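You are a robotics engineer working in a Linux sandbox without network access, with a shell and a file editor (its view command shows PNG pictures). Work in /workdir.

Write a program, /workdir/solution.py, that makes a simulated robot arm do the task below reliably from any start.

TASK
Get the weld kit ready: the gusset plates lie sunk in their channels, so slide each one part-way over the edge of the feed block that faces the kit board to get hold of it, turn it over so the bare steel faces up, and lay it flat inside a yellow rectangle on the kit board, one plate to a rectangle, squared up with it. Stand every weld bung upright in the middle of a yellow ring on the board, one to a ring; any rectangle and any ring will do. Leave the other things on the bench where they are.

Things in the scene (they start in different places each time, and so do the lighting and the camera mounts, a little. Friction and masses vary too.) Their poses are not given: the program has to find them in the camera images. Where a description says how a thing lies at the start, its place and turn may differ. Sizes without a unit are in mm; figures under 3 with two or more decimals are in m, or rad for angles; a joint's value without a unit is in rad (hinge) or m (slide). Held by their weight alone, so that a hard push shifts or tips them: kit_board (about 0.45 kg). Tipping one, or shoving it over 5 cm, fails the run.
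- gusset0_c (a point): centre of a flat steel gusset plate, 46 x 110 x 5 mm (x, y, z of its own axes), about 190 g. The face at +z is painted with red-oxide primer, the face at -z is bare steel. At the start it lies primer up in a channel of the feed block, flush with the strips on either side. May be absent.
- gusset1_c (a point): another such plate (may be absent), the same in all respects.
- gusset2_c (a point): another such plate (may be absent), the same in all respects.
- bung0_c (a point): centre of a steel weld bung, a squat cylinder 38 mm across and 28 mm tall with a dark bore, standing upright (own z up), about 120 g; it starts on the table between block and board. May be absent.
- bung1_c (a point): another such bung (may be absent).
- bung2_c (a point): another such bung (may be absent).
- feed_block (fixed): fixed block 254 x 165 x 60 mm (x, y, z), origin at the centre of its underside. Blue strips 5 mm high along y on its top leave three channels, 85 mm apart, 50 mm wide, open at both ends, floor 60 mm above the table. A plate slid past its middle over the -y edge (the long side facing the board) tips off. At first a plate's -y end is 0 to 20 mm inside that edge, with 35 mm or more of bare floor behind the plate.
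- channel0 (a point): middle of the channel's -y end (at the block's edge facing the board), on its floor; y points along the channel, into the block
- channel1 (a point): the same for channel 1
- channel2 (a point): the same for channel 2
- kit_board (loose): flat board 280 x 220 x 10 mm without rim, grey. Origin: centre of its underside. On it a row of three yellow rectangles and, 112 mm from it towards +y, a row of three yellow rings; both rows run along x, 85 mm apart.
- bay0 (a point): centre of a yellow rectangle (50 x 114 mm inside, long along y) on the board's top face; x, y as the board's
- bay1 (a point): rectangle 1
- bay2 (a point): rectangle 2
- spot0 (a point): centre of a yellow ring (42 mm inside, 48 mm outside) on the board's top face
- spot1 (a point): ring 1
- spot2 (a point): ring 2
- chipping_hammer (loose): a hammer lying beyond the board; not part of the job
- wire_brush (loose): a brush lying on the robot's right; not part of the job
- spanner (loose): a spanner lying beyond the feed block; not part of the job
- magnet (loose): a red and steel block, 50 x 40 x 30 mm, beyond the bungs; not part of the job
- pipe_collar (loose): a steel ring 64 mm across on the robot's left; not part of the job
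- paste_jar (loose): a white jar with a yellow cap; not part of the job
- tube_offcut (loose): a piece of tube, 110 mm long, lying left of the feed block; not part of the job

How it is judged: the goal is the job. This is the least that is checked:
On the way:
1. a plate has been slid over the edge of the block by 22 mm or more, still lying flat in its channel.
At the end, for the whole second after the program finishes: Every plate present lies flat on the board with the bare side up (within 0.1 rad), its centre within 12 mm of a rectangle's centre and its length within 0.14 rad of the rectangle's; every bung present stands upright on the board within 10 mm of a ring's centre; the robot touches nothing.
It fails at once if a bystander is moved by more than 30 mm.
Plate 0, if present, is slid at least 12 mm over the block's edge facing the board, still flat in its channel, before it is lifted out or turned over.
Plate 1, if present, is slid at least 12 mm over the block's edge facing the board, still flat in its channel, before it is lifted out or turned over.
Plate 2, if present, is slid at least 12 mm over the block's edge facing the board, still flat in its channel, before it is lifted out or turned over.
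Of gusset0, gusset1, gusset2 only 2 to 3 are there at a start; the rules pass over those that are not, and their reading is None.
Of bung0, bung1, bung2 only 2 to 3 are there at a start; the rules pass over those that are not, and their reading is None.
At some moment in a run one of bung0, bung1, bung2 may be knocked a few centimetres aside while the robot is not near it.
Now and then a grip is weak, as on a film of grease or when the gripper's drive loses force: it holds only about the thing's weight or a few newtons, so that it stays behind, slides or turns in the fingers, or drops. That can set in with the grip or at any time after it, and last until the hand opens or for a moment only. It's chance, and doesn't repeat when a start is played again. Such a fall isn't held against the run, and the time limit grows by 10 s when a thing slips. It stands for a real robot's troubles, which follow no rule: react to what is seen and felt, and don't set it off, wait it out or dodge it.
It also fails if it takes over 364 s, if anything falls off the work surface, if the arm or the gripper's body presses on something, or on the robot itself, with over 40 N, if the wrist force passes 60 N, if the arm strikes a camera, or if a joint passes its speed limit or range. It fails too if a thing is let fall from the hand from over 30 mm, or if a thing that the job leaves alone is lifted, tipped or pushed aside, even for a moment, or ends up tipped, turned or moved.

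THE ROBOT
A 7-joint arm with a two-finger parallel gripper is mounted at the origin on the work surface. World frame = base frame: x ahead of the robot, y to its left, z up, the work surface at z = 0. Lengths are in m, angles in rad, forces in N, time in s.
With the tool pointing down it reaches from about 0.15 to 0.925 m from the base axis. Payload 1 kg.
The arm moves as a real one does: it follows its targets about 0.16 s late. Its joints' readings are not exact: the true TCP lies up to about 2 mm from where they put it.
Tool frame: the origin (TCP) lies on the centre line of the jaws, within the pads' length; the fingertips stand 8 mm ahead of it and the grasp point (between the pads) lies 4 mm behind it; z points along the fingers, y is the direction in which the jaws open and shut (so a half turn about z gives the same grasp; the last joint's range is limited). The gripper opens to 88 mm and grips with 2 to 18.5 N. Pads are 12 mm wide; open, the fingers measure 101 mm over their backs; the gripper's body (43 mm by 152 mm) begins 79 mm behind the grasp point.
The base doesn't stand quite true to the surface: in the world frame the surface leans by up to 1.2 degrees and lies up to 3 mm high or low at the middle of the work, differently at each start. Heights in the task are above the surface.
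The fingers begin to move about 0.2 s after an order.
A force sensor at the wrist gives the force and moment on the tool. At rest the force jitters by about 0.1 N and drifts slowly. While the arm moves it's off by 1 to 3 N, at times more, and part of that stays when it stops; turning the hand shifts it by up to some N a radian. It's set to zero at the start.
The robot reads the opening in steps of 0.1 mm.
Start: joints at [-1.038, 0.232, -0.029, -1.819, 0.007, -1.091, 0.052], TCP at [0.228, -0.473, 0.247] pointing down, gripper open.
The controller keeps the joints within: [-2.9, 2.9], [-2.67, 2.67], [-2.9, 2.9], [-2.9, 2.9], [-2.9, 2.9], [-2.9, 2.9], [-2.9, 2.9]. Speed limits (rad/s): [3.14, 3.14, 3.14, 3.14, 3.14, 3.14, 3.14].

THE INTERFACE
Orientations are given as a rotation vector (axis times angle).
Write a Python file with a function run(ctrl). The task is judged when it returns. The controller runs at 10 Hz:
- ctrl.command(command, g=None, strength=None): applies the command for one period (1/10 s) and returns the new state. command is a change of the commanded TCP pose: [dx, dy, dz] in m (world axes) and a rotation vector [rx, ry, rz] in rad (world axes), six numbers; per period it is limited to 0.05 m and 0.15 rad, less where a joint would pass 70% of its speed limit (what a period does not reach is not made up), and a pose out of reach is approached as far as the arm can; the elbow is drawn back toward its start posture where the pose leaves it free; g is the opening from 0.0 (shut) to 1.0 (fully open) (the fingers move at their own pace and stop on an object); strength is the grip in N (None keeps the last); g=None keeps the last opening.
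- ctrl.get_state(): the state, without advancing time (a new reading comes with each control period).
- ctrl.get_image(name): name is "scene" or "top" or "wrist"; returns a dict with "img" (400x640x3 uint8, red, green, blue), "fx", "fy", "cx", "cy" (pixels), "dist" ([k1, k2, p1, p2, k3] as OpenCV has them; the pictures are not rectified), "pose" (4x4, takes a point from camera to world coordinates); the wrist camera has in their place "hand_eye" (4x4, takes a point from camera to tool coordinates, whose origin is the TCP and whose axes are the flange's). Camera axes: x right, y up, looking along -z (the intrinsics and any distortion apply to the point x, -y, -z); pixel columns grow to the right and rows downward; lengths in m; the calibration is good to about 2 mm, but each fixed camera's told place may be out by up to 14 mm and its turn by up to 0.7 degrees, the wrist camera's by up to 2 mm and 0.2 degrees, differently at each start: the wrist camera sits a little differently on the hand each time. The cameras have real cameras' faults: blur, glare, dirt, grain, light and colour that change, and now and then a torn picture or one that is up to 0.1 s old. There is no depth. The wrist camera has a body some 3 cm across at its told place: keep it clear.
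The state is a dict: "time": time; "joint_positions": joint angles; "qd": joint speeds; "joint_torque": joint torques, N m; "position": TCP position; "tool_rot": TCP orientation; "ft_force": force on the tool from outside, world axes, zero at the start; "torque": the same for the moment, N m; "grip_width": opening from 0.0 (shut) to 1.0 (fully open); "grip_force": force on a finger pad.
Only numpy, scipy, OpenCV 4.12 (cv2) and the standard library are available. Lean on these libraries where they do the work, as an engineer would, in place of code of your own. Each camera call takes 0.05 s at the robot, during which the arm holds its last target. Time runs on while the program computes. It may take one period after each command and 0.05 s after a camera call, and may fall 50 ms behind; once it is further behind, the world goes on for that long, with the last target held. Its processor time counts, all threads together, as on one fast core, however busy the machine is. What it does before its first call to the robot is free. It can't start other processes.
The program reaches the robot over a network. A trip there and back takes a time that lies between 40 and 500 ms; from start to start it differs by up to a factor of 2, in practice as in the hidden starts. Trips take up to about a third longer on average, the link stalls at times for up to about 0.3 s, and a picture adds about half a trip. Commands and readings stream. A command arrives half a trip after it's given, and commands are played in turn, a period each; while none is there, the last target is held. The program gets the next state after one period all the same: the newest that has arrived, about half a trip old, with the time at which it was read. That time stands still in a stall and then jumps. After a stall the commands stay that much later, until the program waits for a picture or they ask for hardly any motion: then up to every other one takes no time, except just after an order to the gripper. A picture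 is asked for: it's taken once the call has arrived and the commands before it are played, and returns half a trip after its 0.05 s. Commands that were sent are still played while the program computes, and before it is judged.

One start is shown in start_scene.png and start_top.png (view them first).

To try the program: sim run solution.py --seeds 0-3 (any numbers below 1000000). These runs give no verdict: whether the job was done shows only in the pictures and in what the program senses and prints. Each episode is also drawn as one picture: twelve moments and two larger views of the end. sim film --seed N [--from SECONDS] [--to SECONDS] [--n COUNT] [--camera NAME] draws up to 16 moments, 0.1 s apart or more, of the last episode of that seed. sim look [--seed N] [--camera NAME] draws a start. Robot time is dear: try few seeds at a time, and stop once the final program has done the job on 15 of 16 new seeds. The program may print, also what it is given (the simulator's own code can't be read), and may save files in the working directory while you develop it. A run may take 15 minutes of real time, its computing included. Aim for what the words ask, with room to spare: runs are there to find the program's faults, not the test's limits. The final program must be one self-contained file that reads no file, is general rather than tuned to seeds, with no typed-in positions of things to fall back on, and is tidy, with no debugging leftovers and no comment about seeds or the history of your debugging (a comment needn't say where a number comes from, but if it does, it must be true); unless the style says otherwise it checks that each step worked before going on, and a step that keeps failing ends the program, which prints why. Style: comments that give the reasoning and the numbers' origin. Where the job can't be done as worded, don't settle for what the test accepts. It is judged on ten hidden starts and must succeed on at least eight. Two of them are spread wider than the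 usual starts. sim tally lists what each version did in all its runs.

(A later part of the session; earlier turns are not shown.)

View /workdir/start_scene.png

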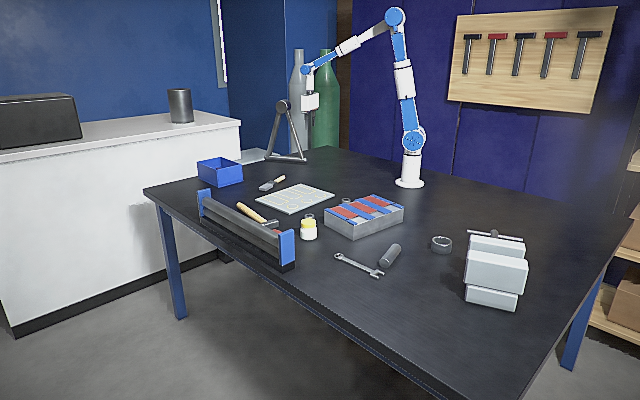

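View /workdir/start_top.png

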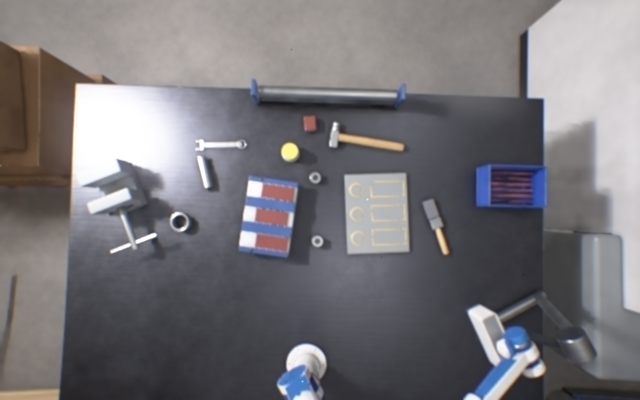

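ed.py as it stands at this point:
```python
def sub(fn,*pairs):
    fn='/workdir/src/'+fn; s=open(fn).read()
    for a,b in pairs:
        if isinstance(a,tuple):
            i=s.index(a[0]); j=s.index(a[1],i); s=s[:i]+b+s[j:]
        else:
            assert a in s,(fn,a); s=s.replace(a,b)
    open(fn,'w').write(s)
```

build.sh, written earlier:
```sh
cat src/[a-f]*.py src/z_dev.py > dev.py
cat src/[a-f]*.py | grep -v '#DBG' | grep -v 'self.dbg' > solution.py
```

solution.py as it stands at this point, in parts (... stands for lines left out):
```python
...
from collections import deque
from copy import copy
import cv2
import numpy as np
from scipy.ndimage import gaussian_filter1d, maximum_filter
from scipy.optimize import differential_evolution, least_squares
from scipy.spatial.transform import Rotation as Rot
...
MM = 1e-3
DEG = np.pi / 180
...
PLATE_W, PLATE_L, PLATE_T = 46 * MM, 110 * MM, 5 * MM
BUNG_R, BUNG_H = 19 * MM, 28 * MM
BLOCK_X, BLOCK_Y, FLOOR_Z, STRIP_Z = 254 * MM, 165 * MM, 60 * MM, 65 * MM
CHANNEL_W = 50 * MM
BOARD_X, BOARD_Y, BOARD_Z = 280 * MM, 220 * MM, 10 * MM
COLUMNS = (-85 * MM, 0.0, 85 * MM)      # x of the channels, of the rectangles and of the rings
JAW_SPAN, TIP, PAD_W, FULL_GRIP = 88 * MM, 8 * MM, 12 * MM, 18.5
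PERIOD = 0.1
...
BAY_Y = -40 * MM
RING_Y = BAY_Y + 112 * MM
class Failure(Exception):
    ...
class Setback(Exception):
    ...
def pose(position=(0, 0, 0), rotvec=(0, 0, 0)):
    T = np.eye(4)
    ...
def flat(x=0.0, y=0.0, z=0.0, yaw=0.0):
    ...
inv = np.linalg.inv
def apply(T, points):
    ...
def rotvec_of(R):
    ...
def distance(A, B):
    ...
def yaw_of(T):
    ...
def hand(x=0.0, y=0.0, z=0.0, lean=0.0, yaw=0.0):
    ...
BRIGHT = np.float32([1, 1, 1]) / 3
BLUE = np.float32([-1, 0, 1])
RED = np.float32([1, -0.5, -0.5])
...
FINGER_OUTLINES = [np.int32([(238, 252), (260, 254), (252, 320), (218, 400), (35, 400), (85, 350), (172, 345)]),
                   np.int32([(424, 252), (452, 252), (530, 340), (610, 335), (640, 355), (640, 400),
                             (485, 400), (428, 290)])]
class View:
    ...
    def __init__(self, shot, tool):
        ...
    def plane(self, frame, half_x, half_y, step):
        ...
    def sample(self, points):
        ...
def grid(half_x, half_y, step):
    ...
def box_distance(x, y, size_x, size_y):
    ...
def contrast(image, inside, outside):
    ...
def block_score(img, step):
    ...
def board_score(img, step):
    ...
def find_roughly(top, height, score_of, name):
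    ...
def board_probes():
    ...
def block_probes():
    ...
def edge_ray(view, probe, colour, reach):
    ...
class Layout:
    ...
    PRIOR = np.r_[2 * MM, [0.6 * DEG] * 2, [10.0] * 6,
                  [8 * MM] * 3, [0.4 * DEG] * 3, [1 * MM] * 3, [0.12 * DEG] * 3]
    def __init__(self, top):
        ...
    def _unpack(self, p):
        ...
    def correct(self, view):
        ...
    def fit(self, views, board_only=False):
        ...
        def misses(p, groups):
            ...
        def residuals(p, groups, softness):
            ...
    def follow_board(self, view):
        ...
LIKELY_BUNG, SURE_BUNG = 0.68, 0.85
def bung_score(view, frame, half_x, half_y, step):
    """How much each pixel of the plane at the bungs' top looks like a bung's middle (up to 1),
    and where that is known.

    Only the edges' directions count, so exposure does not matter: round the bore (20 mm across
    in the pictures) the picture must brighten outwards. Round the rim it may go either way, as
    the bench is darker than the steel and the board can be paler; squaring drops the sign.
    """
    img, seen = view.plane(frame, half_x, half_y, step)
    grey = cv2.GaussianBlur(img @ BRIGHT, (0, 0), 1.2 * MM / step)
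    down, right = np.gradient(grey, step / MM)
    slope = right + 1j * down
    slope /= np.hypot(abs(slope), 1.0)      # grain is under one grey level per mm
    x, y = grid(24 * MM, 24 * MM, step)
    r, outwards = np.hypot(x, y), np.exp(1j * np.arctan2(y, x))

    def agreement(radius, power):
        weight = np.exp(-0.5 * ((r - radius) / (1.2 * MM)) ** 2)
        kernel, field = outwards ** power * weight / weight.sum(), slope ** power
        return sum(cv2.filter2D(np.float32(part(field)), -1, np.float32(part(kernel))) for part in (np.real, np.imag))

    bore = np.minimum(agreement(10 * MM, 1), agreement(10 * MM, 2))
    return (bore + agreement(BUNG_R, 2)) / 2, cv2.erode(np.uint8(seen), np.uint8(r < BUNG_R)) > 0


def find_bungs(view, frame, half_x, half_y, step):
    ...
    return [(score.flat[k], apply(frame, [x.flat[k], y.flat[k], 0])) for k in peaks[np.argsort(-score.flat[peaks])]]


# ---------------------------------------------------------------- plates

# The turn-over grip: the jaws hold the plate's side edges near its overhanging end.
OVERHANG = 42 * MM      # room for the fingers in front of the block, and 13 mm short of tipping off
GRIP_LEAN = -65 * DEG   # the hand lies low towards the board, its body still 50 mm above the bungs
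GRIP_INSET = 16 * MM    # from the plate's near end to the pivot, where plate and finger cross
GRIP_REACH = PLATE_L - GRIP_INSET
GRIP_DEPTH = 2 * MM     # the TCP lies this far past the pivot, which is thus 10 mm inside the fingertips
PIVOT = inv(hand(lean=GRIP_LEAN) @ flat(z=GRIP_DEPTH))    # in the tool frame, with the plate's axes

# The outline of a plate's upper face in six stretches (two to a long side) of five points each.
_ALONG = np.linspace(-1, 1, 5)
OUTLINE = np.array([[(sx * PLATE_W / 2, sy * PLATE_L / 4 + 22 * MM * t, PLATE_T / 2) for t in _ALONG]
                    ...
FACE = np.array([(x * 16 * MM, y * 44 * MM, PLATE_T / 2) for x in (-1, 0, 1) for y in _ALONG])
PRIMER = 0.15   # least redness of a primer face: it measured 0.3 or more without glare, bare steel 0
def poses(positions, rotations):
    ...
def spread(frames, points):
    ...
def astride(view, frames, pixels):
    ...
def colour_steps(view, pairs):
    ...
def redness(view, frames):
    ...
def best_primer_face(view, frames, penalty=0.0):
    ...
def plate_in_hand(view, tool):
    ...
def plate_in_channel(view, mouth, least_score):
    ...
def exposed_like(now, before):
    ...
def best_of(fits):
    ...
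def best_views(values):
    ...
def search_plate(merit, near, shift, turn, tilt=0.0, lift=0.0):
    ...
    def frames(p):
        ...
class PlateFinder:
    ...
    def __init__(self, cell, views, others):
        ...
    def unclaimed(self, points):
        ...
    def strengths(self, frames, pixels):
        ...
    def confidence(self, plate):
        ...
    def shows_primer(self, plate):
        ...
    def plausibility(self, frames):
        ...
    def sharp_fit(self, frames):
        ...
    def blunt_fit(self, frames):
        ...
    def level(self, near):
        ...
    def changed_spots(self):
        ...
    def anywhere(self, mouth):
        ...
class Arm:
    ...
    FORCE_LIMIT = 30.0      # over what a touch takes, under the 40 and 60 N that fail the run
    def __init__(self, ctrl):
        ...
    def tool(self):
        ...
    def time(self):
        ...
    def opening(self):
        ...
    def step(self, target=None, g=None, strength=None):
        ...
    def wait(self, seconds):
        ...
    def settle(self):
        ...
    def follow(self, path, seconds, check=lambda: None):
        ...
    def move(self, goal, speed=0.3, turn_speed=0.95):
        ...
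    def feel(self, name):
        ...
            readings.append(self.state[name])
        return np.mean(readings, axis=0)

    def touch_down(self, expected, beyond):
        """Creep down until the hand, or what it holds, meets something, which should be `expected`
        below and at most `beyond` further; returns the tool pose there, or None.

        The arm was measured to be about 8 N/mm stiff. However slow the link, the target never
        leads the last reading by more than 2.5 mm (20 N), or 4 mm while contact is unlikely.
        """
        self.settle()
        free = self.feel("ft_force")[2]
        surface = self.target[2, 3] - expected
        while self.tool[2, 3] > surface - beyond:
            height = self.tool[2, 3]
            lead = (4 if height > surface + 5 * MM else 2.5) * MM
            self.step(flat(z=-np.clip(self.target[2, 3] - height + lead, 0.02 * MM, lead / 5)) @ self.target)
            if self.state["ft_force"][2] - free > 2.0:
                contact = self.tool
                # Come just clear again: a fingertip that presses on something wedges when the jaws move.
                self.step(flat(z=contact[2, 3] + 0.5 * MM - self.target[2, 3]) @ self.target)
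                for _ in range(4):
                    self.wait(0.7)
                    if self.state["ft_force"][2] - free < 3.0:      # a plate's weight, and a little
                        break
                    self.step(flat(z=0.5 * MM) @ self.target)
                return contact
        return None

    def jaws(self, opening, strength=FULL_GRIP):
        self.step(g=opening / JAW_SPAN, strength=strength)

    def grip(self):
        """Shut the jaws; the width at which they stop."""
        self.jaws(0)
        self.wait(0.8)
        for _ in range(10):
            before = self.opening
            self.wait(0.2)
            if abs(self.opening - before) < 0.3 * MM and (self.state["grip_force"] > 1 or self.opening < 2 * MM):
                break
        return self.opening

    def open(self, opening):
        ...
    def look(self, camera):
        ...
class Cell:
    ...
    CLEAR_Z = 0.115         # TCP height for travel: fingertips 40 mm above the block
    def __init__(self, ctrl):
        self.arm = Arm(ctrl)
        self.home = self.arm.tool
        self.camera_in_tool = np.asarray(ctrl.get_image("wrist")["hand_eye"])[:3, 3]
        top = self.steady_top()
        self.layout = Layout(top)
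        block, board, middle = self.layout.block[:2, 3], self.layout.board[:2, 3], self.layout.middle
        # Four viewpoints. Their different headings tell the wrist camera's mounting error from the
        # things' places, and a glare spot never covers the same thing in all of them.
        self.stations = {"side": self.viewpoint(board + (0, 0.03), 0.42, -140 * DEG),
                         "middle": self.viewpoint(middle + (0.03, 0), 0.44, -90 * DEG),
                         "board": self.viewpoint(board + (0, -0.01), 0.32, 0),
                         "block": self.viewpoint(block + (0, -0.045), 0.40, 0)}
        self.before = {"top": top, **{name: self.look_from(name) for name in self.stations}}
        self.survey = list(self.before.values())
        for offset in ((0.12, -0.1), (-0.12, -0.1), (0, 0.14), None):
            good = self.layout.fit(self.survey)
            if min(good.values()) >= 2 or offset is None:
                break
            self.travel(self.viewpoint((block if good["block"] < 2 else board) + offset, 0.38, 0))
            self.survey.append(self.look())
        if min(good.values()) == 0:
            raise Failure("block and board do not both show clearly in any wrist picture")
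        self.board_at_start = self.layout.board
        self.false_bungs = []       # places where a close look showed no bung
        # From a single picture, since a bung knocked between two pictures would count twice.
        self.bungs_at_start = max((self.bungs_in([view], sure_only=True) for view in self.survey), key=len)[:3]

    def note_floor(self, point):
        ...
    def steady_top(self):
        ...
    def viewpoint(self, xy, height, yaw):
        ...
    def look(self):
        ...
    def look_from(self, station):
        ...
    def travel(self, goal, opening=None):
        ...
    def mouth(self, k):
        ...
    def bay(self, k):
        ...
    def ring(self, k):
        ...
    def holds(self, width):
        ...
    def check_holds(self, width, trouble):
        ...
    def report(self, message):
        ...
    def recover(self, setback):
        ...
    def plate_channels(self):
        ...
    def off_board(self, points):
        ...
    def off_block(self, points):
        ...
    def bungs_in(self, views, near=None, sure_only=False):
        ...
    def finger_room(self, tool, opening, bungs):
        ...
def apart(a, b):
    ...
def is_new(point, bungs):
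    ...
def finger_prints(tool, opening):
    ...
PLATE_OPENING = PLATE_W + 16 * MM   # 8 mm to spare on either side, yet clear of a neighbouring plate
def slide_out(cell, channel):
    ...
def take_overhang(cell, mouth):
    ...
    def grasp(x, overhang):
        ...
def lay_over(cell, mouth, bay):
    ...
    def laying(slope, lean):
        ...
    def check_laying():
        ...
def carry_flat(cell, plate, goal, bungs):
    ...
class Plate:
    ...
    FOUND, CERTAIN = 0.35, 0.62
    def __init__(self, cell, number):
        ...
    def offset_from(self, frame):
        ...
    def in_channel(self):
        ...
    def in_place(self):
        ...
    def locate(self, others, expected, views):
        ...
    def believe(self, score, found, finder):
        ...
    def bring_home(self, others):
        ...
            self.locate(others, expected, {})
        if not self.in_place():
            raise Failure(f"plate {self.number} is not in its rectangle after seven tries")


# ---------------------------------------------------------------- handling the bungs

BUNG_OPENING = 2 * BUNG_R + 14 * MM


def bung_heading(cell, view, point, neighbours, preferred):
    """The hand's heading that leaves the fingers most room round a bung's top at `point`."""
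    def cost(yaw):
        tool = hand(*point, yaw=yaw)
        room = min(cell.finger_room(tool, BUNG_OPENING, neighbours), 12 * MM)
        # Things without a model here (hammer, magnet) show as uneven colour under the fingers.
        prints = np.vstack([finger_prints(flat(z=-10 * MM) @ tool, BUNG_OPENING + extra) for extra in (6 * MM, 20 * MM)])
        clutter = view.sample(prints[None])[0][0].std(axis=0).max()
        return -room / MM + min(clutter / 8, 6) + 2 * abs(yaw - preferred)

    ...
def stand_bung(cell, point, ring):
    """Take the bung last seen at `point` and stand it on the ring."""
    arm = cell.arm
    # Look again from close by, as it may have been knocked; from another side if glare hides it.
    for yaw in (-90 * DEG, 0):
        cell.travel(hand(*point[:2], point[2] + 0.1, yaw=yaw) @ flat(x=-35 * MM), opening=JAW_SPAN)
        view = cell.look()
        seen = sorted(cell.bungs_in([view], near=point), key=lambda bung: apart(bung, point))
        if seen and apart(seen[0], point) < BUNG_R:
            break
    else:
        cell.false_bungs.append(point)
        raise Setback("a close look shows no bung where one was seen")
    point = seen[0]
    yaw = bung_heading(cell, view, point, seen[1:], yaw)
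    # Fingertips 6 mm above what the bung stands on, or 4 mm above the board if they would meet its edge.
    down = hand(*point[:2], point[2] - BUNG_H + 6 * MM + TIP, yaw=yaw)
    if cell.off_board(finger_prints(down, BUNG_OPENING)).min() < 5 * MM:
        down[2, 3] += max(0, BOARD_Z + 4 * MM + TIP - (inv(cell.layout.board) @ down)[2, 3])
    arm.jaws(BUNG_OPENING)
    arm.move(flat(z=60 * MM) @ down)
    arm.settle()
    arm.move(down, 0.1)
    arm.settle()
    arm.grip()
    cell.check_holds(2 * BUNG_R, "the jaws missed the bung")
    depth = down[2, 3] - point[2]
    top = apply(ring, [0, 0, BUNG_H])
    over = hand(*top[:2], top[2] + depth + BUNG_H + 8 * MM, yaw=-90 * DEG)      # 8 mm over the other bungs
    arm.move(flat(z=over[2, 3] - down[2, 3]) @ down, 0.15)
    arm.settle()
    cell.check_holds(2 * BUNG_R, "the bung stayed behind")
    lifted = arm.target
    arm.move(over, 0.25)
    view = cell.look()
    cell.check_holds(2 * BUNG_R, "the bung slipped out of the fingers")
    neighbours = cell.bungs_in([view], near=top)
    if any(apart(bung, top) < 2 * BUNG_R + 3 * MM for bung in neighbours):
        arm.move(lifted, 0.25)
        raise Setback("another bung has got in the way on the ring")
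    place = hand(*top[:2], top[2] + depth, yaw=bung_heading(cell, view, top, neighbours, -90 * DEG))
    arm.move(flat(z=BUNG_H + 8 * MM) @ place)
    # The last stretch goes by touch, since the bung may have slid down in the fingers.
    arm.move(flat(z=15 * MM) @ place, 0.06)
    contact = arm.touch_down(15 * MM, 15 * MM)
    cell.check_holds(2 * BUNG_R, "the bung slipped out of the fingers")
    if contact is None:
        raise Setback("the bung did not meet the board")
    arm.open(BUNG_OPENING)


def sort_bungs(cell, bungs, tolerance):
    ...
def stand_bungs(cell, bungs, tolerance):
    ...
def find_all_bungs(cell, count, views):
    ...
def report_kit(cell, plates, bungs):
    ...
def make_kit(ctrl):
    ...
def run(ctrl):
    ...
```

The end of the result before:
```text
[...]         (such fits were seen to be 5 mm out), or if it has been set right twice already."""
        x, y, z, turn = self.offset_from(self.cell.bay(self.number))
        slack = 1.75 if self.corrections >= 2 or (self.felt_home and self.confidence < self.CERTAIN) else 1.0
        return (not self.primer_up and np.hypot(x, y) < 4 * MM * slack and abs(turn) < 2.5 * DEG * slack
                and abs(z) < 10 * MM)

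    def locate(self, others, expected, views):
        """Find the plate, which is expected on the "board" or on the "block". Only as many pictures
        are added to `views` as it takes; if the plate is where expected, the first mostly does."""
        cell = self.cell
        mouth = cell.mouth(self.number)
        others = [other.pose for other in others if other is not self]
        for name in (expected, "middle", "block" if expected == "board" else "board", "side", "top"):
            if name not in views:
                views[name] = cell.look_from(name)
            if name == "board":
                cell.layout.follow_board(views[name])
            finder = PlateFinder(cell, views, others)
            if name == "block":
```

```bash
cd /workdir; python3 - <<'E'
from ed import sub
sub('f_steps.py',
(('    # Look again from close by','    yaw = bung_heading(cell, view, point'),'''    # The fingers go down only once two pictures in a row agree on its place, as it may have been
    # knocked or a picture torn. The heading changes in case glare hides it.
    for yaw in (-90 * DEG, -45 * DEG, 0):
        cell.travel(hand(*point[:2], point[2] + 0.1, yaw=yaw) @ flat(x=-35 * MM), opening=JAW_SPAN)
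        view = cell.look()
        seen = sorted(cell.bungs_in([view], near=point), key=lambda bung: apart(bung, point))
        moved = apart(seen[0], point) if seen else np.inf
        if moved < BUNG_R:
            point = seen[0]
        if moved < 5 * MM:
            break
    else:
        cell.false_bungs.append(point)
        raise Setback("a close look shows no bung where one was seen")
'''),
('''        prints = np.vstack([finger_prints(flat(z=-10 * MM) @ tool, BUNG_OPENING + extra) for extra in (6 * MM, 20 * MM)])''',
'''        low = flat(z=-10 * MM) @ tool
        prints = np.vstack([finger_prints(low, BUNG_OPENING + extra) for extra in (6 * MM, 20 * MM)])'''),
('BUNG_OPENING = 2 * BUNG_R + 14 * MM','BUNG_OPENING = 2 * BUNG_R + 14 * MM     # 7 mm to spare on either side'))
sub('d_arm.py',('def jaws(self, opening, strength=FULL_GRIP):','def jaws(self, opening):'),('JAW_SPAN, strength=strength)','JAW_SPAN, strength=FULL_GRIP)'),
('Shut the jaws; the width at which they stop.','Shut the jaws and wait until they have stopped, on something or on each other.'),('''                break
        return self.opening
''','''                break
'''),('''the target never
        leads the last reading by more than 2.5 mm (20 N), or 4 mm while contact is unlikely.''','''the target leads
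        the last reading by only 2.5 mm (20 N), or by 4 mm while contact is unlikely.'''))
sub('c2_plates.py',('its body still 50 mm above','its body still some 45 mm above'))
sub('e_job.py',('a glare spot never covers the same thing','a glare spot is unlikely to cover the same thing'))
sub('c1_bungs.py',('# grain is under one grey level per mm','# slopes under one grey level per mm are taken for grain'))
E
sh build.sh; grep -n "dbg\|DBG\|seed" solution.py; awk 'length>120' solution.py; cat > ends.py <<'E'
import sys,glob,os,cv2,numpy as np
o=[]
for s in sys.argv[1:]:
    f=max(glob.glob(f'pics/film_*_{s}.png'),key=os.path.getmtime); im=cv2.imread(f)[675:]
    w=im[:,:600]; t=cv2.resize(im[90:345,750:1090],(600,450),interpolation=cv2.INTER_CUBIC)
    o.append(cv2.putText(np.hstack([w[:,80:520],t]),s,(5,50),0,1,(0,255,0),2))
cv2.imwrite('d/m.png',np.vstack([np.hstack(o[i:i+2]) for i in range(0,len(o),2)]))
E
sim run solution.py --seeds 100-103; python3 ends.py 100 101 102 103
```

View /workdir/d/m.png

```text
seed 100: ran (153.58 s, 2.45 s of it while the program computed)
  peaks (forces smoothed over 0.04 s; joint_speed as a share of its limit): {'wrist_N': 10.89, 'joint_speed': 0.55}
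  printed:
    14 s: found 2 plates and at least 2 bungs
    32 s: the plate stayed behind
    152 s: the kit is ready: 2 plates within 1.0 mm and 0.7 degrees, 2 bungs within 3.2 mm
seed 101: ran (169.24 s, 2.55 s of it while the program computed)
  peaks (forces smoothed over 0.04 s; joint_speed as a share of its limit): {'wrist_N': 16.16, 'joint_speed': 0.58}
  printed:
    16 s: found 2 plates and at least 3 bungs
    137 s: the bung stayed behind
    168 s: the kit is ready: 2 plates within 1.5 mm and 0.4 degrees, 3 bungs within 3.3 mm
seed 102: ran (156.49 s, 3.06 s of it while the program computed)
  peaks (forces smoothed over 0.04 s; joint_speed as a share of its limit): {'wrist_N': 9.77, 'joint_speed': 0.51}
  printed:
    16 s: found 3 plates and at least 2 bungs
    155 s: the kit is ready: 3 plates within 1.0 mm and 0.5 degrees, 2 bungs within 1.7 mm
seed 103: ran (174.97 s, 2.69 s of it while the program computed)
  peaks (forces smoothed over 0.04 s; joint_speed as a share of its limit): {'wrist_N': 11.51, 'joint_speed': 0.48}
  printed:
    15 s: found 3 plates and at least 3 bungs
    173 s: the kit is ready: 3 plates within 1.3 mm and 1.3 degrees, 3 bungs within 2.3 mm
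seed 100 drawn, picture: /workdir/pics/film_28_100.png
seed 101 drawn, picture: /workdir/pics/film_28_101.png
seed 102 drawn, picture: /workdir/pics/film_28_102.png
seed 103 drawn, picture: /workdir/pics/film_28_103.png
4 run
```

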